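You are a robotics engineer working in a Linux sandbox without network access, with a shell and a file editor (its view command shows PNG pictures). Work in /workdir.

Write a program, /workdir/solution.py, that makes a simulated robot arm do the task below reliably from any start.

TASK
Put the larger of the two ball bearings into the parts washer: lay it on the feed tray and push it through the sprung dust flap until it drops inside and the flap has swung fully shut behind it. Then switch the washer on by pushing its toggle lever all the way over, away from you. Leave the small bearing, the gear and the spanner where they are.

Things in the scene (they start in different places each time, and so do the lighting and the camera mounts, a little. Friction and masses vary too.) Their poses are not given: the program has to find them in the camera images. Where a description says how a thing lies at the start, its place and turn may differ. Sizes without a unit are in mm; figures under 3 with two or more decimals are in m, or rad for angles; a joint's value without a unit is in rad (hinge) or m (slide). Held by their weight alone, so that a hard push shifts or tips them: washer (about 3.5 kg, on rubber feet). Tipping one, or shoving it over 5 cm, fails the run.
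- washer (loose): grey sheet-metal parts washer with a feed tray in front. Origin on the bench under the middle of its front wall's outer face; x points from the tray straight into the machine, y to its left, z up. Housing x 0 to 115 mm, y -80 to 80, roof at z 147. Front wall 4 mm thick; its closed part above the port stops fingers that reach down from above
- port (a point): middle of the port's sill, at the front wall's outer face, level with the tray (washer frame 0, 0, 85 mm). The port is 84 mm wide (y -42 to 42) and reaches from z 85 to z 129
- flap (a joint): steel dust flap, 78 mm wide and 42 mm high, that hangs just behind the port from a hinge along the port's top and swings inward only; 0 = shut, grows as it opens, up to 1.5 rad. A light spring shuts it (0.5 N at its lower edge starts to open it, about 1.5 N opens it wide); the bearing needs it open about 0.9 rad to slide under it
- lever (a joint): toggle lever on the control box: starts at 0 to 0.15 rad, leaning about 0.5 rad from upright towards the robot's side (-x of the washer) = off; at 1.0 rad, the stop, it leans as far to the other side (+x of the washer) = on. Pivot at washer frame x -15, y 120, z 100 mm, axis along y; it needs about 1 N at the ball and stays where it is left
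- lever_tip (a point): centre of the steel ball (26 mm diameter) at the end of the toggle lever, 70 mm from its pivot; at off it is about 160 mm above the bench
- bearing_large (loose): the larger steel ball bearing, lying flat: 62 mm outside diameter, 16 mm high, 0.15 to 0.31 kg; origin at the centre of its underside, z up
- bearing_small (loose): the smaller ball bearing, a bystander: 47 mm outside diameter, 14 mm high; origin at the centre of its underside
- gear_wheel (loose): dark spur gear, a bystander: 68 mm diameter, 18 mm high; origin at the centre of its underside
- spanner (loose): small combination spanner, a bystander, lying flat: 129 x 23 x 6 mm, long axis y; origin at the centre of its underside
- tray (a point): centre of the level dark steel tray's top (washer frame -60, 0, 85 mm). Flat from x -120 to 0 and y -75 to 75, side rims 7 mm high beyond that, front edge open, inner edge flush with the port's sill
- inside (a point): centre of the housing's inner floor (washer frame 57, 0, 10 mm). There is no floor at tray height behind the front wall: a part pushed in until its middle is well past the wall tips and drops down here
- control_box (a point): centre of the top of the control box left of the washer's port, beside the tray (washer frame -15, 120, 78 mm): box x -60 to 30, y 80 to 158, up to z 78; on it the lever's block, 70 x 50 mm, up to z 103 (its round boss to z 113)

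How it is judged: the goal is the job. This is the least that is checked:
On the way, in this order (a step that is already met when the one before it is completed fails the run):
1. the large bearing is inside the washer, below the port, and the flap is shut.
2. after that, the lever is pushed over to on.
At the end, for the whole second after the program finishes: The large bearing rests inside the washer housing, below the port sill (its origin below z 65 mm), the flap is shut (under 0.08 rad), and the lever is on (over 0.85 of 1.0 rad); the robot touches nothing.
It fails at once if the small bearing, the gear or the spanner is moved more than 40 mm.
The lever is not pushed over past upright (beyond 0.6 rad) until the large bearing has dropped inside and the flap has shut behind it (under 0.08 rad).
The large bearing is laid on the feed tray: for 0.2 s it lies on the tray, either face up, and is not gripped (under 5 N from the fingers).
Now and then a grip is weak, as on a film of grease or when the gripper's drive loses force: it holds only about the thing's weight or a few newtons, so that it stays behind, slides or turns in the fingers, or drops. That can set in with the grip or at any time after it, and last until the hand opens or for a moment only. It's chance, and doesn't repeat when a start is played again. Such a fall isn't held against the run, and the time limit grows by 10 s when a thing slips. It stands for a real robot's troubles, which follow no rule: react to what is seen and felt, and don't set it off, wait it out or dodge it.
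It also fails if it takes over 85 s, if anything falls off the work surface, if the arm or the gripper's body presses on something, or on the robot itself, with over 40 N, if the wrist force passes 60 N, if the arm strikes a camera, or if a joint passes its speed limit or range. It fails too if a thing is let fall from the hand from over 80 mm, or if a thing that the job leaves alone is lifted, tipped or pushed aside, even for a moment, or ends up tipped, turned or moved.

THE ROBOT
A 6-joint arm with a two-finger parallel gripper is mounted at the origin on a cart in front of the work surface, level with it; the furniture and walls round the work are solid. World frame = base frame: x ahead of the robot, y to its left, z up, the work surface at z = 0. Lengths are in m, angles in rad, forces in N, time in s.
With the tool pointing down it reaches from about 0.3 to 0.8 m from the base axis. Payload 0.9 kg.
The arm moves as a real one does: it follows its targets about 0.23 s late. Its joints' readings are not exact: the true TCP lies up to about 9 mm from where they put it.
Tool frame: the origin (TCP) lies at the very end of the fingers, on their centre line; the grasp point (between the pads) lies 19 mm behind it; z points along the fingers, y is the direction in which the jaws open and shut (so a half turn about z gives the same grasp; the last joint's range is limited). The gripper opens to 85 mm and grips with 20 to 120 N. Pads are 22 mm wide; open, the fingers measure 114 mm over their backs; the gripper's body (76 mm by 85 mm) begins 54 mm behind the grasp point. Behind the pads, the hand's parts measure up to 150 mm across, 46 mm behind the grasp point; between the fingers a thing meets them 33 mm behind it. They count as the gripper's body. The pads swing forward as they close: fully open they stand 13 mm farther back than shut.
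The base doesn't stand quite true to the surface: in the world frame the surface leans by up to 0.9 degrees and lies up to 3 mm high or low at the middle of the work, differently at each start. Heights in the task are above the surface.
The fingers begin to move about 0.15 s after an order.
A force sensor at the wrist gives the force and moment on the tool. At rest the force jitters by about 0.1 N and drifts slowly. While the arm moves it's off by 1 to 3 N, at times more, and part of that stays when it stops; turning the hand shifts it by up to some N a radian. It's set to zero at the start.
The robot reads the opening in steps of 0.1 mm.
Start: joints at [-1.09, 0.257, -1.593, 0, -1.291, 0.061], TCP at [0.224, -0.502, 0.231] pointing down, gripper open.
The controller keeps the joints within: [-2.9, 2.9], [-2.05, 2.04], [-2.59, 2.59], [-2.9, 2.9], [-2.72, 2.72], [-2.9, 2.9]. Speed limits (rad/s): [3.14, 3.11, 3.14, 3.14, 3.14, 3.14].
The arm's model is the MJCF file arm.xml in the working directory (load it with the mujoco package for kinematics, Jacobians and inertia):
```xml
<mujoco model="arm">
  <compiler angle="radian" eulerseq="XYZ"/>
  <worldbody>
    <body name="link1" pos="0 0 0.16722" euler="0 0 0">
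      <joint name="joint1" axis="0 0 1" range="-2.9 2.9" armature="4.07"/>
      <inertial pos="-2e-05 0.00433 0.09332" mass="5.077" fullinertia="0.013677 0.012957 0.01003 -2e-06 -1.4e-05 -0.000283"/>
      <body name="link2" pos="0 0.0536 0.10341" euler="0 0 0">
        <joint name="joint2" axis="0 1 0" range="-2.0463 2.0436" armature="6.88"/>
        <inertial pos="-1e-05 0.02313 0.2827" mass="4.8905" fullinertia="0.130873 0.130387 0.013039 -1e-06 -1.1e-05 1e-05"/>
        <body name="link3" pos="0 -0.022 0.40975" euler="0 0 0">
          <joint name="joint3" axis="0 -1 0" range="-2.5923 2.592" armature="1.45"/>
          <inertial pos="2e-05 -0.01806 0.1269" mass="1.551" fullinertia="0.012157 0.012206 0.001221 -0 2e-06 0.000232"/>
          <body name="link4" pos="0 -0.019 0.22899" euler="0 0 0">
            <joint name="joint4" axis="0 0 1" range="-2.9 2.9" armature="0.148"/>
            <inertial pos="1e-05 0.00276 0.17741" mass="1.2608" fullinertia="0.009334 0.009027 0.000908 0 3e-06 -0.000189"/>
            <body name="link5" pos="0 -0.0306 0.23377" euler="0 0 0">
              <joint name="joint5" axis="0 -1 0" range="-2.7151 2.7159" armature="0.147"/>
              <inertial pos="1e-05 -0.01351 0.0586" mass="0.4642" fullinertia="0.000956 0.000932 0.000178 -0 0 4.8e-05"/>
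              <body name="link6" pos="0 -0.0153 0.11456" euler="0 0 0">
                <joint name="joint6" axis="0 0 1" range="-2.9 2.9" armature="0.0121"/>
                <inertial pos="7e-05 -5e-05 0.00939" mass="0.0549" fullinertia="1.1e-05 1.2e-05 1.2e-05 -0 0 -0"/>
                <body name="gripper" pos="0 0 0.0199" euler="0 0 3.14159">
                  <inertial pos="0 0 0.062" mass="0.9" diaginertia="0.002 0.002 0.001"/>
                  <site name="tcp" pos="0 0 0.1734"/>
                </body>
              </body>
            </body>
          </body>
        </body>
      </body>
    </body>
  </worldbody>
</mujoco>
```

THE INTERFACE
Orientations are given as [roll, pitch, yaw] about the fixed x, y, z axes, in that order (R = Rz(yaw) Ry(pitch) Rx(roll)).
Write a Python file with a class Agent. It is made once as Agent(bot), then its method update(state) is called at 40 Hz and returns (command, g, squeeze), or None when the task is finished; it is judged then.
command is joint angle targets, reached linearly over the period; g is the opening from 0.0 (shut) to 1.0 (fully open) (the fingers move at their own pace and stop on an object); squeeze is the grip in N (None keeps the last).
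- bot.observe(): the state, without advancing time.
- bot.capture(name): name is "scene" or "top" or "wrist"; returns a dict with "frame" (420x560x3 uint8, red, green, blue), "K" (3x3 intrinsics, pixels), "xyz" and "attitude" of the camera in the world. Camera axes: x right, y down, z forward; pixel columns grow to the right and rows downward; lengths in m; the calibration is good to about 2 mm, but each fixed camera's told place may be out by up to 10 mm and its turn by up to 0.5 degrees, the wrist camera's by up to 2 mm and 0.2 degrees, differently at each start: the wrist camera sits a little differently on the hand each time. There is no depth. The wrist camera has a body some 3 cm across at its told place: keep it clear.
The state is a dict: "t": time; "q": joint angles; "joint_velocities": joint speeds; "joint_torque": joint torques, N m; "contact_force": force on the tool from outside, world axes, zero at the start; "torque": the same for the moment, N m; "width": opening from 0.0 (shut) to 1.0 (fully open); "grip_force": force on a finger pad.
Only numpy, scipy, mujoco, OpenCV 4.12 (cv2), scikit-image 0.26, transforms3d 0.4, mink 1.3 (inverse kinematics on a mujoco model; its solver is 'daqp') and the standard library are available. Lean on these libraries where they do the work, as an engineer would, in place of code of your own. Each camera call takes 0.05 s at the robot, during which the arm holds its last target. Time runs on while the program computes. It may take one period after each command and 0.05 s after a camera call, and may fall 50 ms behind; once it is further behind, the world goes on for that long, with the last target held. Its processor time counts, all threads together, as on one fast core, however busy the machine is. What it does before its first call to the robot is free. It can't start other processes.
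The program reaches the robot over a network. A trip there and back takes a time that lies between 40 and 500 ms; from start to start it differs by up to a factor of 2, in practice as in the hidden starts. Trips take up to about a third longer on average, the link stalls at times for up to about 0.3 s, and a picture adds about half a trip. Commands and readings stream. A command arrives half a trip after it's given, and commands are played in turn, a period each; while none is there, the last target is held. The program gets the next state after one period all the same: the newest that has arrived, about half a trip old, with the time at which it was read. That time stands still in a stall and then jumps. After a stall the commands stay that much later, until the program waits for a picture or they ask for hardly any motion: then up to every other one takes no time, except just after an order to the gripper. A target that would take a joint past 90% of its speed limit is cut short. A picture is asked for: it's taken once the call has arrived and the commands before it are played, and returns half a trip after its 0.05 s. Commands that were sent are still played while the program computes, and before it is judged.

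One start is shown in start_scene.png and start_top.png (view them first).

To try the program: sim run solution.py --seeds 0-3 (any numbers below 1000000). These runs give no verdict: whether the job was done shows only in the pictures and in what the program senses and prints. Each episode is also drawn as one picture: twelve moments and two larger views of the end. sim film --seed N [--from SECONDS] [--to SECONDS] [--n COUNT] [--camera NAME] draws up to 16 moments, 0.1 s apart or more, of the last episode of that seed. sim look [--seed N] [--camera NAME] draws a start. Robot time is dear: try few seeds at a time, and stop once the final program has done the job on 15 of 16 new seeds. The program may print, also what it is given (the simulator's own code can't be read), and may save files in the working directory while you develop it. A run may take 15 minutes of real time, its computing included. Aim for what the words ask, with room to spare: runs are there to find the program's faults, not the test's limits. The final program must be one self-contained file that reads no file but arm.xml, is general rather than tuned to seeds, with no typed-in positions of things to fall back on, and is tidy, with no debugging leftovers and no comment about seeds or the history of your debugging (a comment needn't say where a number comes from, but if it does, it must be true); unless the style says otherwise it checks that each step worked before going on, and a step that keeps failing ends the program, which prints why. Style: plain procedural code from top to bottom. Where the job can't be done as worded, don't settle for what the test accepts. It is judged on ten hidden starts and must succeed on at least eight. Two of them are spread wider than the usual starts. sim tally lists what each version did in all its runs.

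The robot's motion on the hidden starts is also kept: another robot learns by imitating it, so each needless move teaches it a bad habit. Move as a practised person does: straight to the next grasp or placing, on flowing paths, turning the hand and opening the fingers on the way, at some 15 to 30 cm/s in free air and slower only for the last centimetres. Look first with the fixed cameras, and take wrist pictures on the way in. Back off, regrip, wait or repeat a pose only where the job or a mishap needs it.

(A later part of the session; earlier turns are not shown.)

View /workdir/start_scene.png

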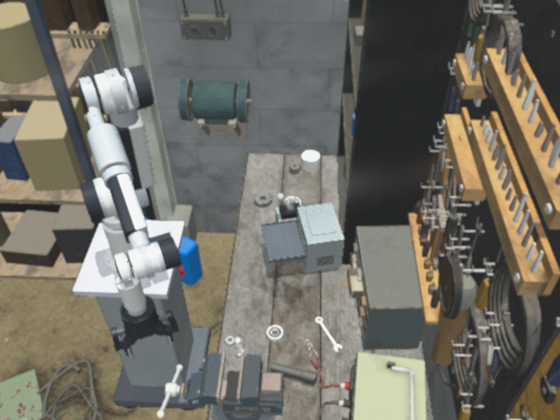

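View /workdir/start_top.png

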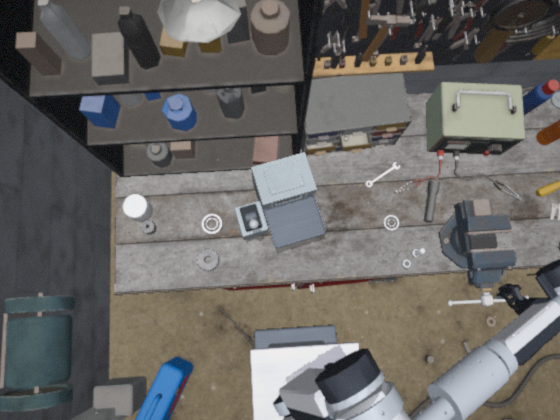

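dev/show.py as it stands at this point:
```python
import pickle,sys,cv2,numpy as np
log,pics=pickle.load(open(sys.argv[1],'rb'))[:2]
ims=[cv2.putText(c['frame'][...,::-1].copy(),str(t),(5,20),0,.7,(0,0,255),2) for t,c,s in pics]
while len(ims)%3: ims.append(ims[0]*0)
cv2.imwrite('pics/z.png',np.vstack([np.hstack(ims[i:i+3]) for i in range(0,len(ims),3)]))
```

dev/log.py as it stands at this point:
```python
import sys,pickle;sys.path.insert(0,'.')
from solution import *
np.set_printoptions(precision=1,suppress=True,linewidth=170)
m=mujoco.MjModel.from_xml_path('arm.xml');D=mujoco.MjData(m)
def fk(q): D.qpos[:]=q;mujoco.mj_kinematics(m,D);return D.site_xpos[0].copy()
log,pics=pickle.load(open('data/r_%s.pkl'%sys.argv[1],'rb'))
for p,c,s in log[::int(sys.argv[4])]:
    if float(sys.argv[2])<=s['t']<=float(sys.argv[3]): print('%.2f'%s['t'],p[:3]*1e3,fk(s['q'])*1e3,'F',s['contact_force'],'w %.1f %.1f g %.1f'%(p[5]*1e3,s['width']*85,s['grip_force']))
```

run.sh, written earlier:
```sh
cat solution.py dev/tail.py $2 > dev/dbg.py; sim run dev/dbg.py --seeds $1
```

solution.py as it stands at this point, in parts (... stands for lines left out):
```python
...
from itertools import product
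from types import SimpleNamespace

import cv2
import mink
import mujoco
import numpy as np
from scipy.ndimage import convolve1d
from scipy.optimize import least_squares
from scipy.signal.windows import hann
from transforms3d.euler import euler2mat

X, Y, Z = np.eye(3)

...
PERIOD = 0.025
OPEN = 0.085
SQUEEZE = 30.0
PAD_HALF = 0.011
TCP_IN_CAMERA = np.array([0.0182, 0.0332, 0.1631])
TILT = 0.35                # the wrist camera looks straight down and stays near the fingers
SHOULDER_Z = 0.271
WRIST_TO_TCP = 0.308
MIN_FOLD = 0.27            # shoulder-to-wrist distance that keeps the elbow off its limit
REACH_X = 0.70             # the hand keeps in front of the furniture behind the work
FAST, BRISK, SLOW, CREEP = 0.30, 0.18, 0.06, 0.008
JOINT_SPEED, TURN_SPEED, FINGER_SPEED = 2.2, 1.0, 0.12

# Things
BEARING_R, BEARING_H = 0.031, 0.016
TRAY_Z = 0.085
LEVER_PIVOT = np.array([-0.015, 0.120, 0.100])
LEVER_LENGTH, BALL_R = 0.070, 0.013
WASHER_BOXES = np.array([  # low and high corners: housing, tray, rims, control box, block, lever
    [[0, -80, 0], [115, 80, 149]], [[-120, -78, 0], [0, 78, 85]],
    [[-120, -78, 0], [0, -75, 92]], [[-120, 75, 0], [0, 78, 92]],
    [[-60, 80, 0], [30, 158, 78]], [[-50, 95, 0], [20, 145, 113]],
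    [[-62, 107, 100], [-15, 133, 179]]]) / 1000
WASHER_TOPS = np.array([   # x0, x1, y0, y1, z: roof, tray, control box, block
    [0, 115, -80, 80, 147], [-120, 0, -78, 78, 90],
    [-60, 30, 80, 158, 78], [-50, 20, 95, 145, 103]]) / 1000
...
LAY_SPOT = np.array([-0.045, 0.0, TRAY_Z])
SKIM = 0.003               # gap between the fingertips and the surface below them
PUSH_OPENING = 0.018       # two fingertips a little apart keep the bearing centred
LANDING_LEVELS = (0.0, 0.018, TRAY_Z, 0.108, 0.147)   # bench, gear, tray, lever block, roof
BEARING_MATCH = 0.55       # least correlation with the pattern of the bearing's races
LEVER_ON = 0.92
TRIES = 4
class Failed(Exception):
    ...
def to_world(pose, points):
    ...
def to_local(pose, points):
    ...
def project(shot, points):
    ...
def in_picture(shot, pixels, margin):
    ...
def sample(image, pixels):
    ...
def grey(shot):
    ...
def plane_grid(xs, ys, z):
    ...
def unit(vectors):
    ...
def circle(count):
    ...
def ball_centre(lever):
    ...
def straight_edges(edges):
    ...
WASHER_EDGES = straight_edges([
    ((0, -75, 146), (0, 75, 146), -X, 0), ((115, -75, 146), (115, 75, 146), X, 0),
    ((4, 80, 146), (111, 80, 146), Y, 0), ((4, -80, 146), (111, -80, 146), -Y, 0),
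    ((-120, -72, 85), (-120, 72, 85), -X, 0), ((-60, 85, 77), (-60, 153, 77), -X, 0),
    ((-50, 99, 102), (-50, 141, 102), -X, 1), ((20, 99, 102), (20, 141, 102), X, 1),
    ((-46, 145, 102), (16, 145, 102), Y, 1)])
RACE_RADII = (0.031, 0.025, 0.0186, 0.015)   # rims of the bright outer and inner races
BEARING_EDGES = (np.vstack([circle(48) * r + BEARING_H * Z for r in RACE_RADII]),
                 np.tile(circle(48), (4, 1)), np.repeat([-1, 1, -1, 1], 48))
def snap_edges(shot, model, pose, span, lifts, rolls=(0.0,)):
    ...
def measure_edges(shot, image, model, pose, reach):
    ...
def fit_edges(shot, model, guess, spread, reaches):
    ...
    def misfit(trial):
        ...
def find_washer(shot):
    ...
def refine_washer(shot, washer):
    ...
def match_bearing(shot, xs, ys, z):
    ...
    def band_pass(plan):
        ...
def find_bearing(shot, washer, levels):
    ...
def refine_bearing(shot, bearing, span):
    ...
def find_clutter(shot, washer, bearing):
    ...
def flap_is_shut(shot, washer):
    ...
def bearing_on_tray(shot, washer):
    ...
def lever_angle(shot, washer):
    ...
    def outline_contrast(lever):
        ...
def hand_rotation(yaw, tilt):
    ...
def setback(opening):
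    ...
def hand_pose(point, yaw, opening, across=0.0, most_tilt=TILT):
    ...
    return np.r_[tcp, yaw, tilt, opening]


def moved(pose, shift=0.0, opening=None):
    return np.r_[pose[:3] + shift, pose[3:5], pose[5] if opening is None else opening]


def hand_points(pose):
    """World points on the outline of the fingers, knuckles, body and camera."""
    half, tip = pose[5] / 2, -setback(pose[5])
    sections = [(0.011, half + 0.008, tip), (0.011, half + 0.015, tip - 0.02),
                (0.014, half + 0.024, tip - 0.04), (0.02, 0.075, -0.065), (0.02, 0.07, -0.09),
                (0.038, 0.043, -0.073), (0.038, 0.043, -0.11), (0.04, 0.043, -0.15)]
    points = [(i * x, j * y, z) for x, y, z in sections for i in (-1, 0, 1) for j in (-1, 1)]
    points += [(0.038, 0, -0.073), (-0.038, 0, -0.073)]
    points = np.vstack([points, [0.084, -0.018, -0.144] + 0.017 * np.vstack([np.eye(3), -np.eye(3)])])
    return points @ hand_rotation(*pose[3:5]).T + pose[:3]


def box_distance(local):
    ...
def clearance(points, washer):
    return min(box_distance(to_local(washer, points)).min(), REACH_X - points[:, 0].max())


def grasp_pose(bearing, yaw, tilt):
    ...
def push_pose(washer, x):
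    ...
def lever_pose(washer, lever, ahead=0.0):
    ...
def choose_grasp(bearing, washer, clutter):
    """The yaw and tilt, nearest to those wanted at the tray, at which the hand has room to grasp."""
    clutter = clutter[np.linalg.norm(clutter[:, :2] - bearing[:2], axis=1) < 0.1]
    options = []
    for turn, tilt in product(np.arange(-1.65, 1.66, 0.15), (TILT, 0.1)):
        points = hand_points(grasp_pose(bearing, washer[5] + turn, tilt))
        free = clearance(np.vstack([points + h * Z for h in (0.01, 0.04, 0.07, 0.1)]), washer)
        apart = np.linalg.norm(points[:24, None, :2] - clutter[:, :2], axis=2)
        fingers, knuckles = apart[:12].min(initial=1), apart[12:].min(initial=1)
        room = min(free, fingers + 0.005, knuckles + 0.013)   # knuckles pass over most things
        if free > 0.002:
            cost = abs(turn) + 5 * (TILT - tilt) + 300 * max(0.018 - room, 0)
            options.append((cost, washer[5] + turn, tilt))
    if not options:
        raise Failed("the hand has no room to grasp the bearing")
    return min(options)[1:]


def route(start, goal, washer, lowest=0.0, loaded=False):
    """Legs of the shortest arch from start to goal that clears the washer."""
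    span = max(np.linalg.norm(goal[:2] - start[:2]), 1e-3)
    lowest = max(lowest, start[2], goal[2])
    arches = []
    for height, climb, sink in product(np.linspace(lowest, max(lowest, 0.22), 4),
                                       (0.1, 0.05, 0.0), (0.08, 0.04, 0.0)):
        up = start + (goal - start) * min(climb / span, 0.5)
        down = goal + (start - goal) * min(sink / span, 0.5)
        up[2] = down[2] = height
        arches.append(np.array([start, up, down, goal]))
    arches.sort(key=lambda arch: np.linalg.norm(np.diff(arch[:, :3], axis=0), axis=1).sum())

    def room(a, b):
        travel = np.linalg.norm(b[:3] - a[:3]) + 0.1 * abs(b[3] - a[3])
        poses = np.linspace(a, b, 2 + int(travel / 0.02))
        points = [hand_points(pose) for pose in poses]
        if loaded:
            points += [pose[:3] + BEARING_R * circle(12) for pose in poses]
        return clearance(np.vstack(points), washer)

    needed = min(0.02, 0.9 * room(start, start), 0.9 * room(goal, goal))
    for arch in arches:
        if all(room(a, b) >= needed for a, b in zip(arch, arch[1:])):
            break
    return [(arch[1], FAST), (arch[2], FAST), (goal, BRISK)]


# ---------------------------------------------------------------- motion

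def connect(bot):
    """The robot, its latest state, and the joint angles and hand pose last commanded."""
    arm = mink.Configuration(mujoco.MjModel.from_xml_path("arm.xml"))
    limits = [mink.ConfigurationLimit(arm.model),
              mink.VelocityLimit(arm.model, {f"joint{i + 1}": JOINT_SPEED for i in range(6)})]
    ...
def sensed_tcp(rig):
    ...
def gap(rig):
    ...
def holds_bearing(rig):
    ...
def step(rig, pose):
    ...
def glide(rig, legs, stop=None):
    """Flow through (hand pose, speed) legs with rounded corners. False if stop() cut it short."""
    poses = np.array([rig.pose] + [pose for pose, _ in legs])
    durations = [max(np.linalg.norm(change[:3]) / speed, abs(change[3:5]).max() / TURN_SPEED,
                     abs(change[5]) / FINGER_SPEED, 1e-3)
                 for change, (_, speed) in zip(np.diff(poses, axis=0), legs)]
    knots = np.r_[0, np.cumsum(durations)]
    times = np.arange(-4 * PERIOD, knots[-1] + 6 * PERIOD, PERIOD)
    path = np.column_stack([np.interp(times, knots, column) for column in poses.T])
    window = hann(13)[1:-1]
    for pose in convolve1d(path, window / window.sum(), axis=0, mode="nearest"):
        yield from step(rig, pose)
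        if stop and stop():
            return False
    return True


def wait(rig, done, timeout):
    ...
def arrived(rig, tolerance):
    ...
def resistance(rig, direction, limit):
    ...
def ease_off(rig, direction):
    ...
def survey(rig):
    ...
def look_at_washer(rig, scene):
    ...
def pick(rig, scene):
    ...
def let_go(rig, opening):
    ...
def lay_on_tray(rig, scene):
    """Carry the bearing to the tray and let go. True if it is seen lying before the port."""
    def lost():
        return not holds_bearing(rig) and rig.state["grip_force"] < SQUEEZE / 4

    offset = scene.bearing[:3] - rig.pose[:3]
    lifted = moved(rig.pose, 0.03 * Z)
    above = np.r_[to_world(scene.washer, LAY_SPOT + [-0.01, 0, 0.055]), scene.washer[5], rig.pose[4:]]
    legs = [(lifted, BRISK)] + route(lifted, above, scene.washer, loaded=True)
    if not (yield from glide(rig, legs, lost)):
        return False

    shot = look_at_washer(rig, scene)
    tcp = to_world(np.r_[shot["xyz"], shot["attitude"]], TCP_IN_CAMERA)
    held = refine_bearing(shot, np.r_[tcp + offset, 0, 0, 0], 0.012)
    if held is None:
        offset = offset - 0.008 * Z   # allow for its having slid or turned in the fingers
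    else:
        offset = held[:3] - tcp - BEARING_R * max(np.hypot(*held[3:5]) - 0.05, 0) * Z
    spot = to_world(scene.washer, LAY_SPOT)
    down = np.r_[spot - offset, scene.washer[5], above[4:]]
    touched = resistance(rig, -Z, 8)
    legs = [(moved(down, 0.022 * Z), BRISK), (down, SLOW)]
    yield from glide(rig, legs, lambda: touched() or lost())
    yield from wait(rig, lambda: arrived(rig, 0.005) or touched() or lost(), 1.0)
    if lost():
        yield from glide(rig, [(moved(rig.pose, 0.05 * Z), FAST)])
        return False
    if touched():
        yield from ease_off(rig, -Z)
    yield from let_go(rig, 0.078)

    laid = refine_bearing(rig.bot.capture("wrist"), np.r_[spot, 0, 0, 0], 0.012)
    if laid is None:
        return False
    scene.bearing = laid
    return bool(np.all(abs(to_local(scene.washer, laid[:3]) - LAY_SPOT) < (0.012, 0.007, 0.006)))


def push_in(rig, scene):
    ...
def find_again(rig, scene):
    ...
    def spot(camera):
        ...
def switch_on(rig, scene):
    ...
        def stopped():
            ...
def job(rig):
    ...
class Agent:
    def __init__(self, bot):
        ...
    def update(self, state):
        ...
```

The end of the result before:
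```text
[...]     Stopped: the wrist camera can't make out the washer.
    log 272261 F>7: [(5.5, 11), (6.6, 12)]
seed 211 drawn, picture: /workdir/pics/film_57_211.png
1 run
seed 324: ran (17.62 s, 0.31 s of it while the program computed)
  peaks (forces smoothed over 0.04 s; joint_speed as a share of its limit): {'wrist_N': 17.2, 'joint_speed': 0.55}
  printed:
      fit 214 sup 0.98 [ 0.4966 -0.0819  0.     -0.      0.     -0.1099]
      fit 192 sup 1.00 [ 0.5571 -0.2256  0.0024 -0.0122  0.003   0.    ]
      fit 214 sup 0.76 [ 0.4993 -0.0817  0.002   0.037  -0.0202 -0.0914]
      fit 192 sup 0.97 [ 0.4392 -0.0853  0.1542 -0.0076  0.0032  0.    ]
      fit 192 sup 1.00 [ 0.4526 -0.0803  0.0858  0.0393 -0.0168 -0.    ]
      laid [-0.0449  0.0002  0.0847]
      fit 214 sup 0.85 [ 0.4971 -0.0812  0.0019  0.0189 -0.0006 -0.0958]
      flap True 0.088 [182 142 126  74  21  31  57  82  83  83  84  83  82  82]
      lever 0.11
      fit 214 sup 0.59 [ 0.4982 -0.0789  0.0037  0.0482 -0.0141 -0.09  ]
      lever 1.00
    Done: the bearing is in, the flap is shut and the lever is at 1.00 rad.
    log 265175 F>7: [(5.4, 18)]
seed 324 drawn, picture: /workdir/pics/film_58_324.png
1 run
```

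```bash
cd /workdir; python dev/show.py data/r_272261.pkl; python dev/log.py 272261 5.3 8 3; sim film --seed 211 --from 5.2 --to 8 --n 12 --camera wrist
```

View /workdir/pics/z.png

```text
5.35 [ 456.9 -243.5    1.2] [ 456.9 -243.6    2.3] F [-2.5  0.1  0.2] w 62.0 81.6 g 0.0
5.42 [ 456.9 -243.5    1.2] [ 457.  -243.6    2. ] F [-2.5 -0.   0.2] w 62.0 71.7 g 0.0
5.50 [ 456.9 -243.5    1.2] [ 457.  -243.6    1.7] F [-2.9 -0.2  1.2] w 62.0 61.2 g 0.6
5.58 [ 456.9 -243.5    2.1] [ 457.6 -243.9    2.1] F [-3.6  0.3  7.5] w 62.0 59.3 g 30.9
5.65 [ 456.9 -243.5    7.8] [ 457.6 -243.9    2.1] F [-3.6  0.4  7.4] w 62.0 59.3 g 30.9
5.72 [ 456.9 -243.3   19.2] [ 457.6 -243.9    2.1] F [-3.6  0.2  7.6] w 62.0 59.3 g 30.9
5.80 [ 457.  -241.7   31.8] [ 457.6 -243.9    2.1] F [-3.7  0.2  7.6] w 62.0 59.3 g 30.9
5.87 [ 457.2 -237.8   43.3] [ 457.6 -243.9    2.1] F [-3.7  0.3  7.7] w 62.0 59.3 g 30.9
5.95 [ 457.4 -232.8   54.3] [ 457.3 -243.5    3.1] F [-1.9 -0.4 -2.6] w 62.0 59.1 g 32.8
6.03 [ 457.7 -227.7   65.2] [ 457.  -242.7    8.8] F [-2.9  0.  -3.5] w 62.0 59.1 g 32.8
6.10 [ 457.9 -222.7   76.1] [ 458.3 -243.1   18.7] F [-2.  -0.1 -2.4] w 62.0 59.1 g 32.8
6.17 [ 458.2 -217.6   87. ] [ 459.  -242.    29.5] F [-2.4 -1.2 -2. ] w 62.0 59.1 g 32.8
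6.25 [ 458.4 -212.6   97.9] [ 459.3 -238.8   40.3] F [-2.9 -1.7 -3. ] w 62.0 59.1 g 32.8
6.33 [ 458.7 -207.5  108.8] [ 458.7 -234.2   51.2] F [-1.9  0.5 -0.5] w 62.0 59.1 g 32.8
6.40 [ 458.9 -202.4  119.7] [ 458.6 -230.6   61.7] F [-4.5 -4.2 -3.1] w 62.0 59.1 g 36.6
6.47 [ 459.2 -197.4  130.2] [ 458.  -227.3   72.2] F [-4.6 -6.5 -9.1] w 62.0 59.1 g 39.1
6.55 [ 459.4 -192.3  137.7] [ 457.7 -222.2   82.7] F [ -6.8  -4.6 -10. ] w 62.0 59.1 g 38.1
6.62 [ 459.7 -187.3  140.2] [ 457.5 -217.1   93.3] F [-3.4 -3.6 -7.9] w 62.0 59.1 g 37.8
6.70 [ 459.9 -182.2  140.3] [ 457.7 -212.1  104.2] F [-3.5 -4.3 -9.1] w 62.0 59.1 g 37.5
6.78 [ 460.2 -177.2  140.3] [ 458.1 -207.   114.8] F [-4.3 -2.5 -9.2] w 62.0 59.1 g 37.3
6.84 [ 460.4 -172.1  140.3] [ 458.5 -202.6  123. ] F [-5.9 -3.8 -8.3] w 62.0 59.1 g 36.5
6.92 [ 460.6 -167.1  140.3] [ 459.1 -197.2  130.6] F [-5.7 -7.1 -6.1] w 62.0 59.1 g 37.7
6.99 [ 460.9 -162.   140.3] [ 459.4 -192.1  134.3] F [-6.5 -6.4 -5.7] w 62.0 59.1 g 39.4
7.08 [ 461.1 -156.9  140.3] [ 460.  -185.5  137.2] F [-4.7 -2.6 -6.1] w 62.0 59.1 g 38.4
7.15 [ 461.4 -151.9  140.3] [ 460.3 -180.   138.4] F [-7.  -2.  -3.3] w 62.0 59.1 g 37.8
7.22 [ 461.6 -147.   140.3] [ 458.8 -175.6  138.9] F [-15.2  -7.9   0.5] w 62.0 59.1 g 41.2
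7.30 [ 461.8 -143.5  140.3] [ 458.8 -170.9  139.4] F [-13.8  -7.6   1.3] w 62.0 59.1 g 41.3
7.38 [ 461.9 -142.3  140.3] [ 458.8 -165.7  139.6] F [-14.1  -7.7   0.9] w 62.0 59.1 g 41.6
7.45 [ 461.9 -142.2  140.3] [ 458.7 -160.6  139.5] F [-15.8  -8.7   0.6] w 62.0 59.1 g 42.2
picture: /workdir/pics/part_0_211.png
```

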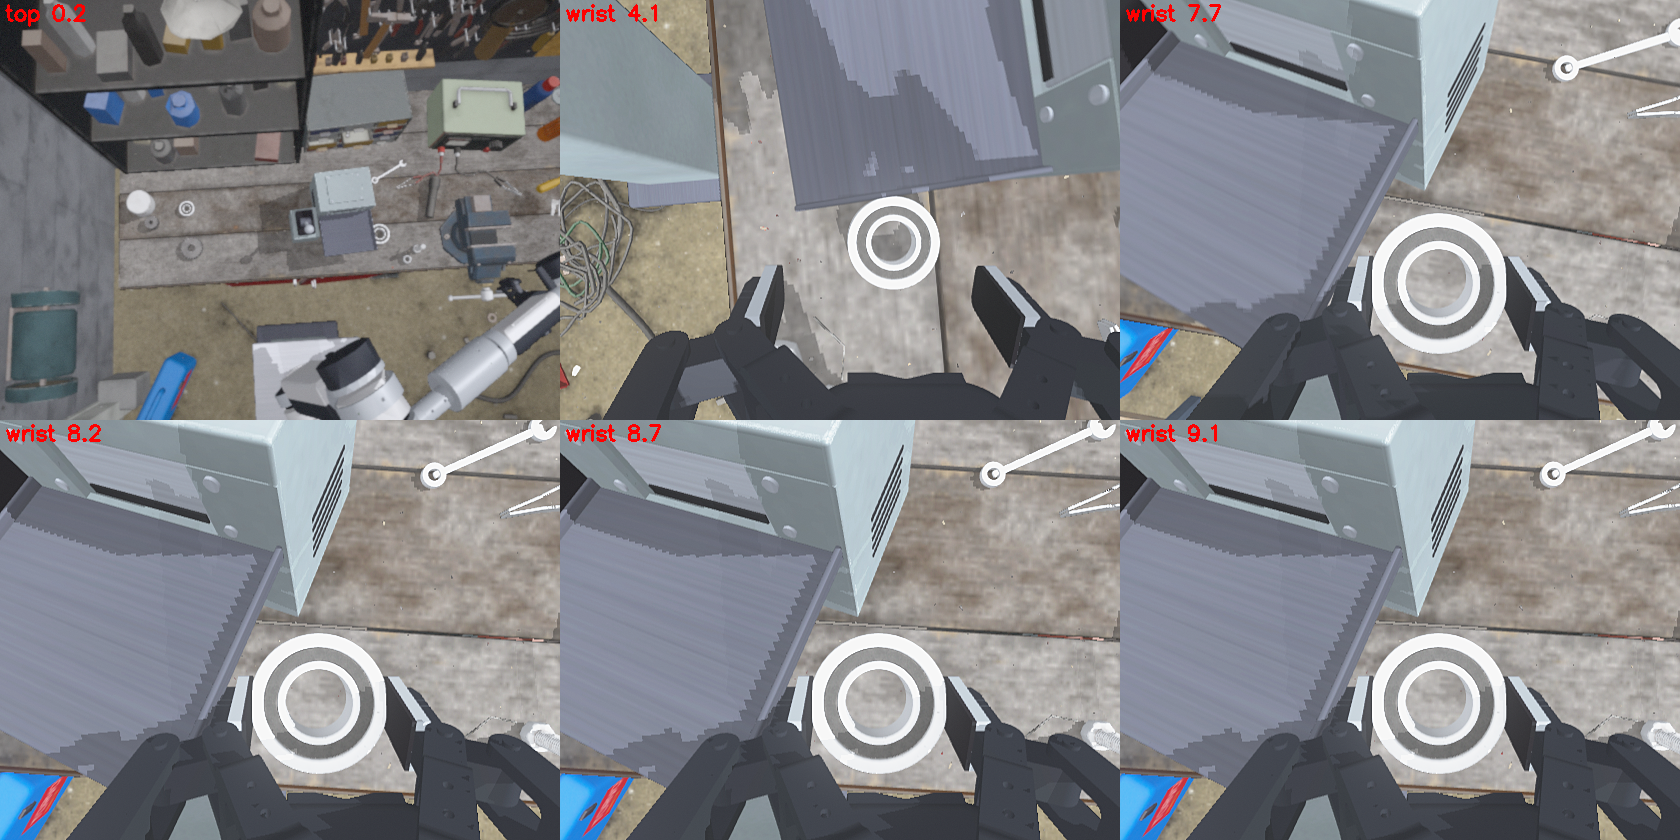

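```bash
cd /workdir; python - <<'E'
s=open('solution.py').read()
def rep(a,b):
    global s
    assert s.count(a)==1,a
    s=s.replace(a,b)
rep("import convolve1d","import convolve1d, gaussian_filter1d")
rep("JOINT_SPEED, TURN","LAG_BLUR = 0.16            # time, in s, over which the lagging arm rounds the corners of a path\nJOINT_SPEED, TURN")
rep('''def hand_points(pose):
    """World points on the outline of the fingers, knuckles, body and camera."""''','''def hand_points(pose, loaded=False):
    """World points on the fingers, knuckles, body and camera, and on the bearing if loaded."""''')
rep('''    return points @ hand_rotation(*pose[3:5]).T + pose[:3]
''','''    points = points @ hand_rotation(*pose[3:5]).T
    return pose[:3] + (np.vstack([points, 0.035 * circle(16)]) if loaded else points)
''')
rep('''    return min(box_distance(to_local(washer, points)).min(), REACH_X - points[:, 0].max())
''','''    """Distance from a set of points, or from each of several sets, to the washer and furniture."""
    return np.minimum(box_distance(to_local(washer, points)), REACH_X - points[..., 0]).min(axis=-1)
''')
rep("clearance(np.vstack([points + h * Z for h in (0.01, 0.04, 0.07, 0.1)]), washer)","min(clearance(points + h * Z, washer) for h in (0.01, 0.06))")
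a=s.index('def route(');b=s.index('# ---------------------------------------------------------------- motion')
s=s[:a]+'''def timeline(start, legs):
    """One hand pose per period, flowing through (hand pose, speed) legs with rounded corners."""
    poses = np.array([start] + [pose for pose, _ in legs])
    durations = [max(np.linalg.norm(change[:3]) / speed, abs(change[3:5]).max() / TURN_SPEED,
                     abs(change[5]) / FINGER_SPEED, 1e-3)
                 for change, (_, speed) in zip(np.diff(poses, axis=0), legs)]
    knots = np.r_[0, np.cumsum(durations)]
    times = np.arange(-4 * PERIOD, knots[-1] + 6 * PERIOD, PERIOD)
    path = np.column_stack([np.interp(times, knots, column) for column in poses.T])
    window = hann(13)[1:-1]
    return convolve1d(path, window / window.sum(), axis=0, mode="nearest")


def route(start, goal, washer, lowest=0.0, loaded=False):
    """Legs of the shortest arch from start to goal on which the lagging hand clears the washer."""
    span = max(np.linalg.norm(goal[:2] - start[:2]), 1e-3)
    lowest = max(lowest, start[2], goal[2])
    arches = []
    for height, climb, sink in product(np.linspace(lowest, max(lowest, 0.24), 5),
                                       (0.1, 0.05, 0.0), (0.06, 0.0)):
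        up = start + (goal - start) * min(climb / span, 0.5)
        down = goal + (start - goal) * min(sink / span, 0.5)
        up[2] = down[2] = height
        arches.append(np.array([start, up, down, goal]))
    arches.sort(key=lambda arch: np.linalg.norm(np.diff(arch[:, :3], axis=0), axis=1).sum())

    ends = np.array([start, goal])
    end_room = clearance(np.array([hand_points(pose, loaded) for pose in ends]), washer)
    for _, up, down, _ in arches:
        legs = [(up, FAST), (down, FAST), (goal, BRISK)]
        path = gaussian_filter1d(timeline(start, legs), LAG_BLUR / PERIOD, axis=0, mode="nearest")[::3]
        room = clearance(np.array([hand_points(pose, loaded) for pose in path]), washer)
        from_ends = np.linalg.norm(path[:, None, :2] - ends[:, :2], axis=2)
        needed = (0.8 * end_room + 0.3 * from_ends).min(axis=1)   # less only close to a tight end
        if np.all(room >= np.clip(needed, 0.002, 0.018)):
            break
    return legs


def lift_clear(grasp, washer):
    """Legs that lift the bearing and, if it lies close by the washer, draw it away."""
    lifted = moved(grasp, 0.03 * Z)
    for distance, direction in product((0.0, 0.015, 0.03, 0.045), circle(12)):
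        clear = moved(lifted, distance * direction)
        if clearance(hand_points(clear, loaded=True), washer) > 0.01:
            return [(lifted, BRISK), (clear, SLOW)]
    return [(lifted, BRISK)]


'''+s[b:]
a=s.index('    """Flow through (hand pose');b=s.index('        yield from step(rig, pose)\n        if stop')
s=s[:a]+'''    """Follow (hand pose, speed) legs. False if stop() cut the move short."""
    for pose in timeline(rig.pose, legs):
'''+s[b:]
rep("    lifted = moved(rig.pose, 0.03 * Z)\n    above","    above")
rep("    legs = [(lifted, BRISK)] + route(lifted, above, scene.washer, loaded=True)\n","    legs = lift_clear(rig.pose, scene.washer)\n    legs += route(legs[-1][0], above, scene.washer, loaded=True)\n")
open('solution.py','w').write(s)
E
cat > dev/kin.py <<'E'
import sys,time;sys.path.insert(0,'.')
from solution import *
import solution as S
np.set_printoptions(precision=2,suppress=True,linewidth=200)
rng=np.random.default_rng(1)
class B:
    def observe(s): return {'q':[-1.09,0.257,-1.593,0,-1.291,0.061]}
n=0;W=[];tau=np.array([.11,.15,.11,.1,.1,.1])
while n<160:
    w=np.array([rng.uniform(.42,.6),rng.uniform(-.2,.17),0,0,0,rng.uniform(-.4,.4)]);b=np.array([rng.uniform(.37,.64),rng.uniform(-.36,.45),0,0,0,0])
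    l=to_local(w,b[:3]);d=box_distance(l)
    if d<(.024 if l[0]<-.03 and l[1]<0 else .047) or (n%2 and d>.09) or (abs(l[1]-.04)<.14 and (l[0]>.1 or l[0]<-.12)) or to_world(w,[[.115,.08,0],[.115,-.08,0]])[:,0].max()>.71: continue
    n+=1;r=connect(B())
    try: yaw,tl=choose_grasp(b,w,np.zeros((0,3)))
    except Failed: print('noroom',l);continue
    g=grasp_pose(b,yaw,tl);C=[];f=[np.array(r.state['q'])]*2;Z_=[]
    def go(legs,ld=False,skip=-1):
        c=[];qs=[q for q,_,_ in glide(r,legs)];qs+=[qs[-1]]*15
        for q in qs:
            f[0]=f[0]+(q-f[0])*(1-np.exp(-PERIOD/tau));f[1]=f[1]+(f[0]-f[1])*(1-np.exp(-PERIOD/.09))
            r.sensed.update(f[1]);T=r.sensed.get_transform_frame_to_world('tcp','site').as_matrix()
            p=np.r_[T[:3,3],np.arctan2(-T[0,1]*-1,-T[1,1])*1,np.arcsin(T[2,0]),r.pose[5]];p[3]=np.arctan2(T[1,0],T[0,0])
            if p[2]>skip: c.append(clearance(hand_points(p,ld),w))
        C.append(min(c)*1e3);return len(qs)*PERIOD
    t=time.process_time();L=route(r.pose,moved(g,.055*Z),w,.2);t1=time.process_time()-t;go(L);go([(g,SLOW)]);r.pose=moved(g,opening=.062)
    ab=np.r_[to_world(w,LAY_SPOT+[-.01,0,.055]),w[5],r.pose[4:]];t=time.process_time();L=lift_clear(r.pose,w);L+=route(L[-1][0],ab,w,loaded=True);t2=time.process_time()-t;T=go(L,True,.05)
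    row=C+[t1,t2,T,L[2][0][2]];W.append(row)
    if min(C)<9: print(l[:2]*1e3,'%.2f'%(yaw-w[5]),tl,np.array(row))
print(np.min(W,0),np.median(W,0),np.max(W,0))
E
python dev/kin.py
```

```text
[-112.93  139.17] -0.30 0.35 [ 8.68  8.21 11.48  0.04  0.06  2.45  0.24]
[ -94.61 -104.67] 1.35 0.35 [22.03 12.01  7.27  0.    0.03  3.03  0.14]
[ 85.6  160.01] -0.00 0.1 [ 4.48  5.03 12.19  0.05  0.06  2.83  0.21]
[ 93.03 156.68] -1.65 0.35 [12.2   3.74 13.23  0.01  0.1   3.73  0.21]
[ 15.73 230.  ] -0.60 0.35 [ 8.9   9.7  13.02  0.05  0.06  2.62  0.21]
[4.48 3.74 7.27 0.   0.   1.78 0.14] [33.25 23.58 18.01  0.    0.04  2.53  0.21] [265.06 264.78  20.83   0.06   0.11   3.73   0.24]
```

```bash
cd /workdir; sh dev/run.sh 211; sh dev/run.sh 266
```

```text
seed 211: ran (18.32 s, 0.26 s of it while the program computed)
  peaks (forces smoothed over 0.04 s; joint_speed as a share of its limit): {'wrist_N': 8.51, 'joint_speed': 0.49}
  printed:
      fit 214 sup 0.97 [ 0.5054 -0.1409 -0.      0.      0.      0.0621]
      fit 192 sup 0.97 [ 0.457  -0.2481 -0.     -0.0143  0.0017 -0.    ]
      fit 214 sup 0.75 [ 0.518  -0.1312  0.0008  0.0324 -0.0028  0.0718]
      fit 192 sup 0.96 [ 0.4572 -0.1538  0.1418  0.0151  0.0092 -0.    ]
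      fit 192 sup 0.95 [ 0.4727 -0.1367  0.0843  0.0551  0.     -0.    ]
      laid [-0.0454  0.0004  0.0837]
      fit 214 sup 0.89 [ 0.5162 -0.1295 -0.0005  0.0411  0.0147  0.0745]
      flap True 0.089 [178 178 183 139  57  58  85 145 141 143 142 143 144 144]
      lever 0.00
      fit 214 sup 0.64 [ 0.5182 -0.1278  0.001   0.0527 -0.0106  0.0755]
      lever 1.00
    Done: the bearing is in, the flap is shut and the lever is at 1.00 rad.
    log 272261 F>7: [(5.7, 10)]
seed 211 drawn, picture: /workdir/pics/film_59_211.png
1 run
seed 266: ran (16.93 s, 0.2 s of it while the program computed)
  peaks (forces smoothed over 0.04 s; joint_speed as a share of its limit): {'wrist_N': 16.73, 'joint_speed': 0.53}
  printed:
      fit 214 sup 0.98 [ 0.5525 -0.1331  0.      0.      0.     -0.1331]
      fit 192 sup 0.96 [ 0.4994 -0.258   0.0026 -0.0125  0.023  -0.    ]
      fit 214 sup 0.70 [ 0.5582 -0.131   0.0033  0.0311 -0.0191 -0.1195]
      fit 192 sup 0.98 [ 0.4934 -0.1418  0.15   -0.0199  0.0002 -0.    ]
      fit 192 sup 1.00 [ 0.5117 -0.1275  0.0868  0.0316 -0.0254  0.    ]
      laid [-0.045   0.0006  0.0844]
      fit 214 sup 0.85 [ 0.5561 -0.1302  0.0021  0.021   0.0045 -0.1159]
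      flap True 0.088 [233 232 232 159  20  50  85 131 135 132 132 132 132 128]
      lever 0.10
      fit 214 sup 0.59 [ 0.5573 -0.1288  0.005   0.0421 -0.0196 -0.1121]
      lever 0.99
    Done: the bearing is in, the flap is shut and the lever is at 0.99 rad.
    log 243647 F>7: [(5.2, 17), (14.9, 7)]
seed 266 drawn, picture: /workdir/pics/film_60_266.png
1 run
```

```bash
cd /workdir; sim run solution.py --seeds 500-515 | grep -v -e drawn -e printed: | sed 's/(forces smoothed.*limit)//'; sim tally | tail -1
python - <<'E'
import cv2,glob,numpy as np
fs=sorted(glob.glob('pics/film_*_5[01][0-9].png'),key=lambda f:f[-7:])
ims=[]
for f in fs:
    im=cv2.imread(f);a=cv2.resize(im[675:,:600],(400,300));b=cv2.resize(im[675+140:675+340,700:1100],(400,200))
    ims.append(cv2.putText(np.vstack([a,b]),f[-7:-4],(5,25),0,.8,(0,255,255),2))
while len(ims)<16: ims.append(ims[0]*0)
for k in range(2): cv2.imwrite('pics/end%d.png'%k,np.vstack([np.hstack(ims[8*k+i:8*k+i+4]) for i in(0,4)]))
E
```

View /workdir/pics/end0.png

View /workdir/pics/end1.png

```text
seed 500: ran (15.17 s, 0.2 s of it while the program computed)
  peaks : {'wrist_N': 20.07, 'joint_speed': 0.27}
    Done: the bearing is in, the flap is shut and the lever is at 0.95 rad.
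seed 501: ran (16.72 s)
  peaks : {'wrist_N': 10.31, 'joint_speed': 0.28}
    Done: the bearing is in, the flap is shut and the lever is at 0.99 rad.
seed 502: ran (16.97 s, 0.11 s of it while the program computed)
  peaks : {'wrist_N': 17.3, 'joint_speed': 0.35}
    Done: the bearing is in, the flap is shut and the lever is at 0.99 rad.
seed 503: ran (16.0 s, 0.09 s of it while the program computed)
  peaks : {'wrist_N': 7.82, 'joint_speed': 0.29}
    Done: the bearing is in, the flap is shut and the lever is at 0.97 rad.
seed 504: ran (16.82 s, 0.13 s of it while the program computed)
  peaks : {'wrist_N': 14.6, 'joint_speed': 0.29}
    Done: the bearing is in, the flap is shut and the lever is at 0.99 rad.
seed 505: ran (17.87 s)
  peaks : {'wrist_N': 14.06, 'joint_speed': 0.27}
    Done: the bearing is in, the flap is shut and the lever is at 0.98 rad.
seed 506: ran (17.57 s, 0.07 s of it while the program computed)
  peaks : {'wrist_N': 7.81, 'joint_speed': 0.28}
    Done: the bearing is in, the flap is shut and the lever is at 0.99 rad.
seed 507: ran (18.0 s, 0.1 s of it while the program computed)
  peaks : {'wrist_N': 15.79, 'joint_speed': 0.29}
    Done: the bearing is in, the flap is shut and the lever is at 1.01 rad.
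seed 508: ran (15.53 s, 0.08 s of it while the program computed)
  peaks : {'wrist_N': 8.91, 'joint_speed': 0.34}
    Done: the bearing is in, the flap is shut and the lever is at 0.98 rad.
seed 509: ran (16.95 s, 0.08 s of it while the program computed)
  peaks : {'wrist_N': 15.67, 'joint_speed': 0.32}
    Done: the bearing is in, the flap is shut and the lever is at 0.98 rad.
seed 510: ran (15.75 s, 0.08 s of it while the program computed)
  peaks : {'wrist_N': 7.93, 'joint_speed': 0.26}
    Done: the bearing is in, the flap is shut and the lever is at 1.00 rad.
seed 511: ran (16.82 s, 0.15 s of it while the program computed)
  peaks : {'wrist_N': 20.03, 'joint_speed': 0.33}
    Done: the bearing is in, the flap is shut and the lever is at 1.02 rad.
seed 512: ran (16.41 s)
  peaks : {'wrist_N': 14.48, 'joint_speed': 0.3}
    Done: the bearing is in, the flap is shut and the lever is at 1.02 rad.
seed 513: ran (17.17 s)
  peaks : {'wrist_N': 15.03, 'joint_speed': 0.46}
    Done: the bearing is in, the flap is shut and the lever is at 0.98 rad.
seed 514: ran (14.72 s, 0.07 s of it while the program computed)
  peaks : {'wrist_N': 22.73, 'joint_speed': 0.36}
    Done: the bearing is in, the flap is shut and the lever is at 0.99 rad.
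seed 515: ran (18.35 s, 0.1 s of it while the program computed)
  peaks : {'wrist_N': 15.15, 'joint_speed': 0.27}
    Done: the bearing is in, the flap is shut and the lever is at 0.98 rad.
16 run
version 17, solution.py as it stands: 16 runs, on seeds 500-515; peak wrist force 23 N, highest fall 37 mm, largest shift of a thing to be left alone 0 mm
```

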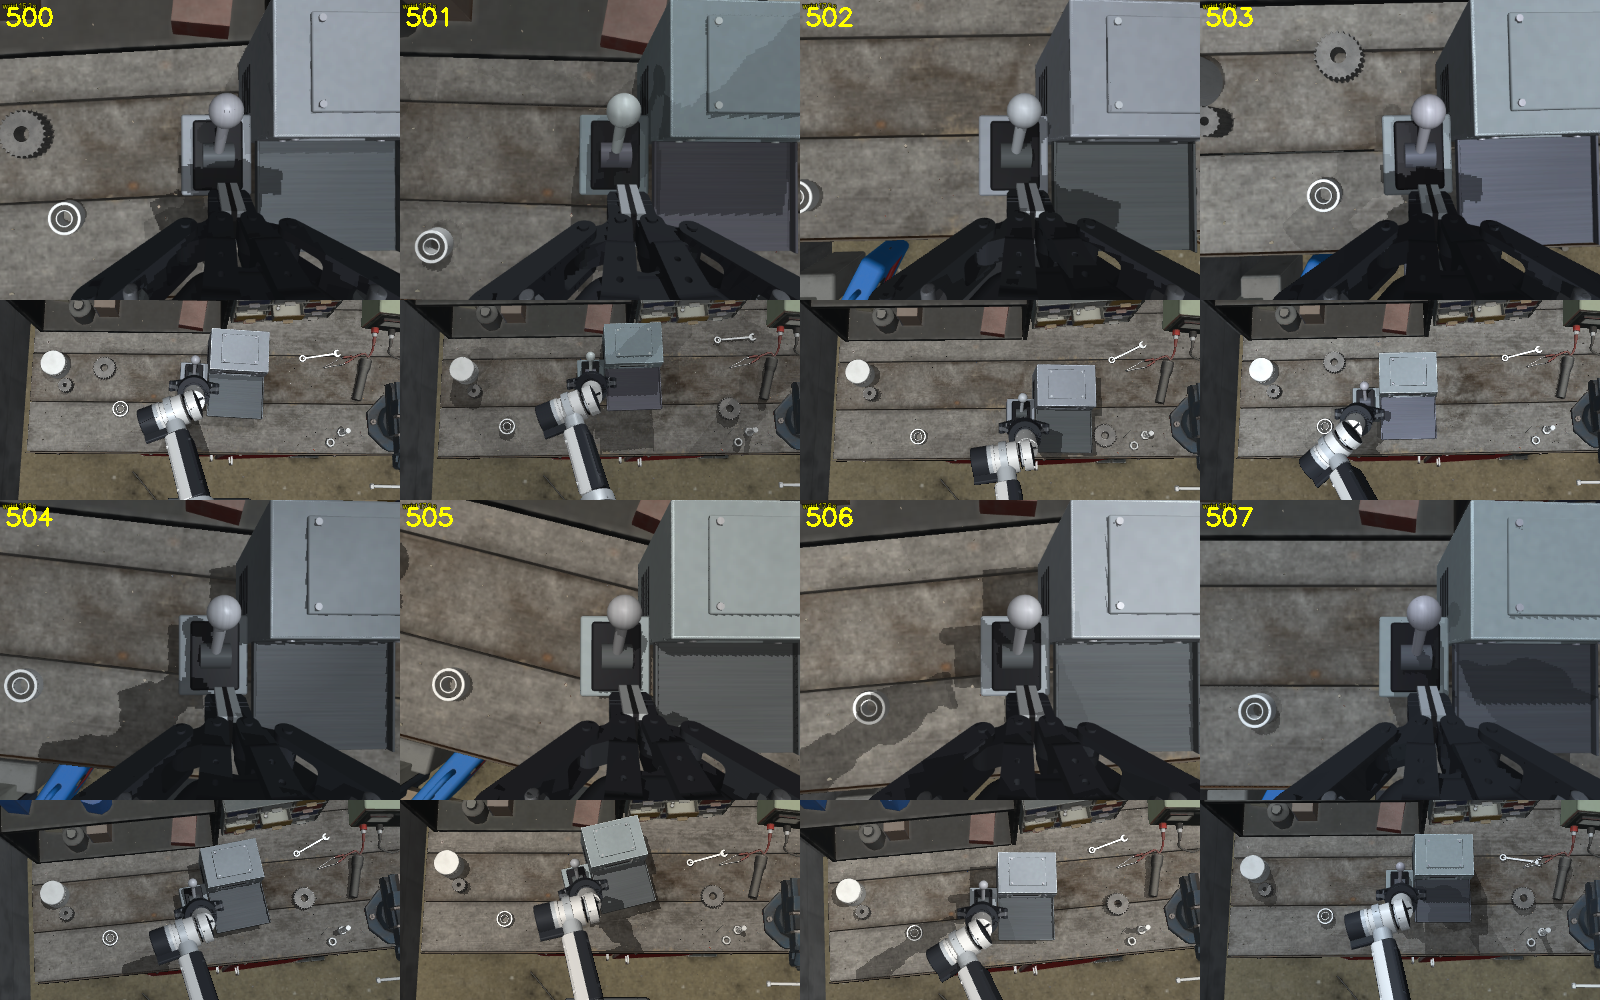

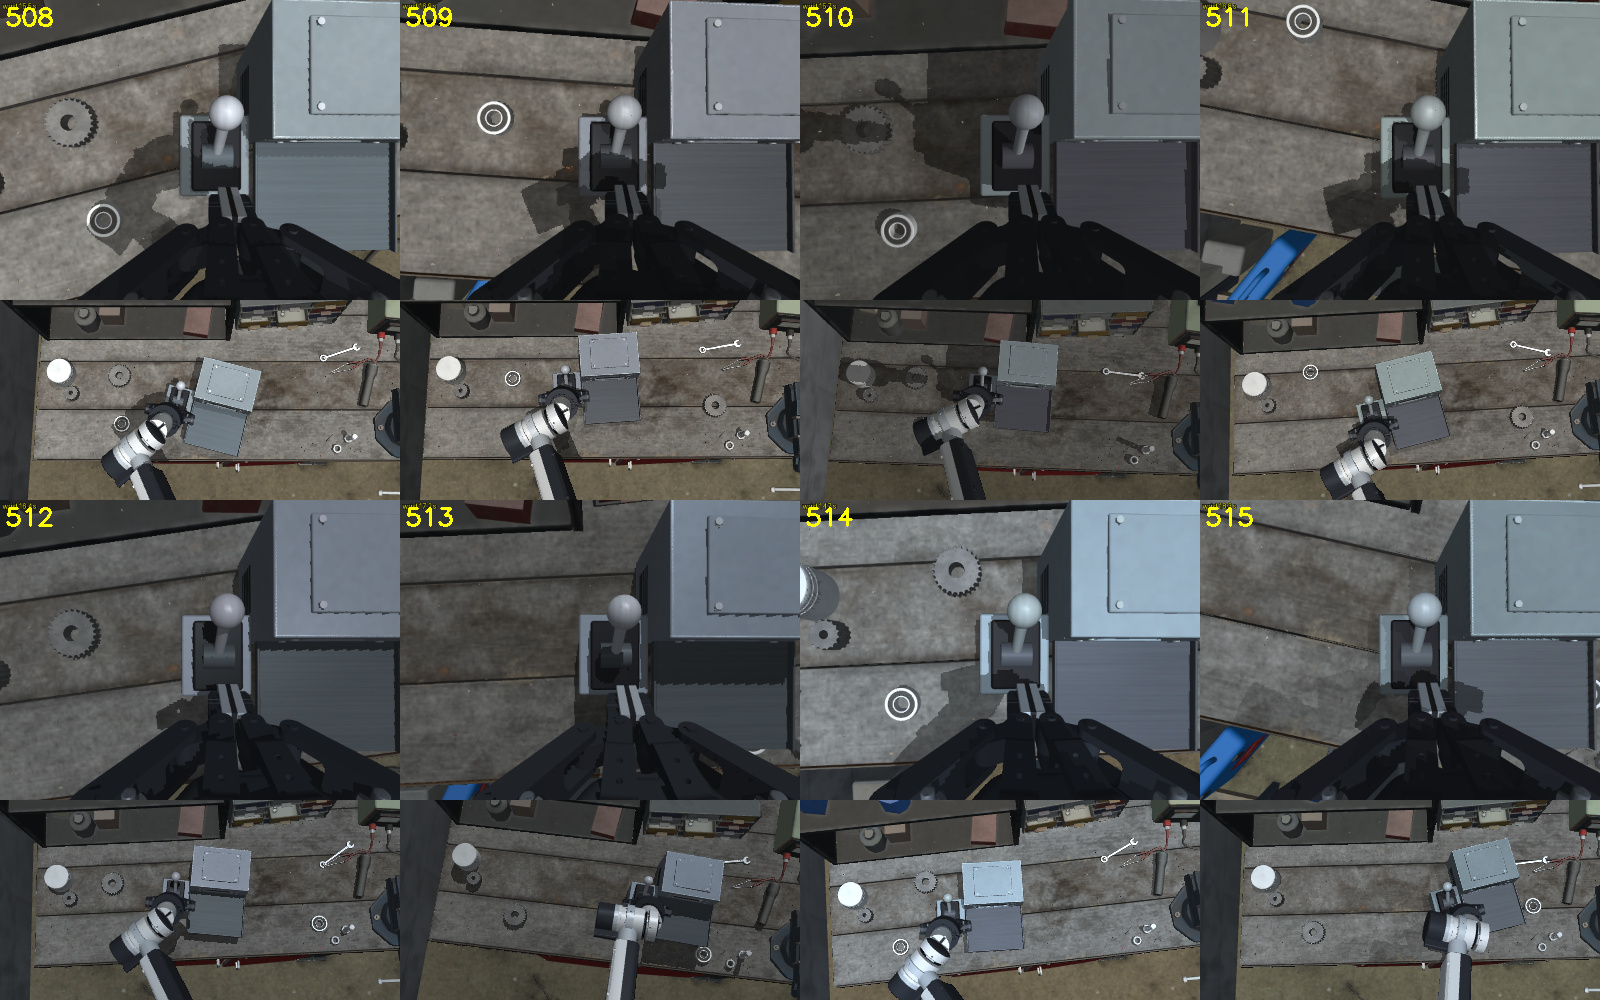

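```bash
cd /workdir; python - <<'E'
import sys;sys.path.insert(0,'.')
from solution import *
np.set_printoptions(precision=0,suppress=True)
w=np.array([.53,-.03,.002,.03,0,.1])
for hand,b in (((-.04,0,.145),(-.05,-.03,.085)),((-.04,0,.145),(-.045,0,.085)),((-.03,.3,.1),(-.03,.33,0)),((-.04,.08,.22),(-.04,.22,0)),((-.09,.12,.15),(-.035,.03,.085))):
    s=np.r_[to_world(w,hand),w[5],TILT,OPEN];b=np.r_[to_world(w,b),0,0,0];y,t=choose_grasp(b,w,np.zeros((0,3)));g=grasp_pose(b,y,t)
    L=route(s,moved(g,.055*Z),w);M=lift_clear(moved(g,opening=.062),w);M+=route(M[-1][0],np.r_[to_world(w,LAY_SPOT+[-.01,0,.055]),w[5],t,.062],w,loaded=True)
    print(round(y-w[5],2),t,*[to_local(w,p[:3])*1e3 for p,_ in L],'|',*[to_local(w,p[:3])*1e3 for p,_ in M])
E
grep -n -i -E "print|seed|pickle|open\(|debug" solution.py; wc -l solution.py; sed -n 1,70p solution.py; sim tally | tail -1
```

```text
-0.0 0.35 [-43. -14. 145.] [-43. -14. 145.] [-46. -28. 141.] | [-46. -29. 116.] [-46. -29. 116.] [-50. -14. 140.] [-50. -14. 140.] [-55.  -0. 140.]
-0.0 0.35 [-40.   1. 145.] [-40.   1. 145.] [-41.   2. 141.] | [-41.   1. 116.] [-47.  15. 115.] [-51.   8. 140.] [-51.   8. 140.] [-55.  -0. 140.]
-0.0 0.35 [-28. 316. 100.] [-28. 316. 100.] [-26. 332.  56.] | [-26. 331.  31.] [-26. 331.  31.] [-34. 237. 206.] [-50.  62. 212.] [-55.  -0. 140.]
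-0.75 0.35 [-38. 152. 218.] [-37. 223. 216.] [-37. 219.  56.] | [-37. 218.  31.] [-37. 218.  31.] [-37. 223. 207.] [-50.  62. 212.] [-55.  -0. 140.]
0.45 0.35 [-90. 121. 192.] [-31.  35. 195.] [-31.  34. 141.] | [-31.  33. 116.] [-46.  34. 116.] [-50.  18. 139.] [-50.  18. 139.] [-55.  -0. 140.]
661:        print("The bearing isn't in behind a shut flap: pushing again.")
716:        print(f"The lever stands at {scene.lever:.2f} rad: pushing again.")
724:            print("No firm grasp of the bearing: looking again.")
726:            print("The bearing slipped on its way to the port: looking again.")
728:            print("The bearing missed the port: looking again.")
735:    print(f"Done: the bearing is in, the flap is shut and the lever is at {scene.lever:.2f} rad.")
748:            print(f"Stopped: {reason}.")
749 solution.py
"""Feed the large bearing into the parts washer, then switch the washer on.

Lengths are in m, angles in rad. A thing's pose is [x, y, z, roll, pitch, yaw]. A hand pose is
[x, y, z, yaw, tilt, opening]: the TCP, the heading of the camera's side of the hand, how far the
fingers point from straight down towards that heading, and the gap between the pads.
Steps that move the arm are generators that yield one command per control period.
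"""
from itertools import product
from types import SimpleNamespace

import cv2
import mink
import mujoco
import numpy as np
from scipy.ndimage import convolve1d, gaussian_filter1d
from scipy.optimize import least_squares
from scipy.signal.windows import hann
from transforms3d.euler import euler2mat

X, Y, Z = np.eye(3)

# Robot
PERIOD = 0.025
OPEN = 0.085
SQUEEZE = 30.0
PAD_HALF = 0.011
TCP_IN_CAMERA = np.array([0.0182, 0.0332, 0.1631])
TILT = 0.35                # the wrist camera looks straight down and stays near the fingers
SHOULDER_Z = 0.271
WRIST_TO_TCP = 0.308
MIN_FOLD = 0.27            # shoulder-to-wrist distance that keeps the elbow off its limit
REACH_X = 0.70             # the hand keeps in front of the furniture behind the work
FAST, BRISK, SLOW, CREEP = 0.30, 0.18, 0.06, 0.008
LAG_BLUR = 0.16            # time, in s, over which the lagging arm rounds the corners of a path
JOINT_SPEED, TURN_SPEED, FINGER_SPEED = 2.2, 1.0, 0.12

# Things
BEARING_R, BEARING_H = 0.031, 0.016
TRAY_Z = 0.085
LEVER_PIVOT = np.array([-0.015, 0.120, 0.100])
LEVER_LENGTH, BALL_R = 0.070, 0.013
WASHER_BOXES = np.array([  # low and high corners: housing, tray, rims, control box, block, lever
    [[0, -80, 0], [115, 80, 149]], [[-120, -78, 0], [0, 78, 85]],
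    [[-120, -78, 0], [0, -75, 92]], [[-120, 75, 0], [0, 78, 92]],
    [[-60, 80, 0], [30, 158, 78]], [[-50, 95, 0], [20, 145, 113]],
    [[-62, 107, 100], [-15, 133, 179]]]) / 1000
WASHER_TOPS = np.array([   # x0, x1, y0, y1, z: roof, tray, control box, block
    [0, 115, -80, 80, 147], [-120, 0, -78, 78, 90],
    [-60, 30, 80, 158, 78], [-50, 20, 95, 145, 103]]) / 1000

# Job
LAY_SPOT = np.array([-0.045, 0.0, TRAY_Z])
SKIM = 0.003               # gap between the fingertips and the surface below them
PUSH_OPENING = 0.018       # two fingertips a little apart keep the bearing centred
LANDING_LEVELS = (0.0, 0.018, TRAY_Z, 0.108, 0.147)   # bench, gear, tray, lever block, roof
BEARING_MATCH = 0.55       # least correlation with the pattern of the bearing's races
LEVER_ON = 0.92
TRIES = 4


class Failed(Exception):
    """The job can't go on; the message says why."""


# ---------------------------------------------------------------- geometry

def to_world(pose, points):
    return np.asarray(points) @ euler2mat(*pose[3:6]).T + pose[:3]


version 17, solution.py as it stands: 16 runs, on seeds 500-515; peak wrist force 23 N, highest fall 37 mm, largest shift of a thing to be left alone 0 mm
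```

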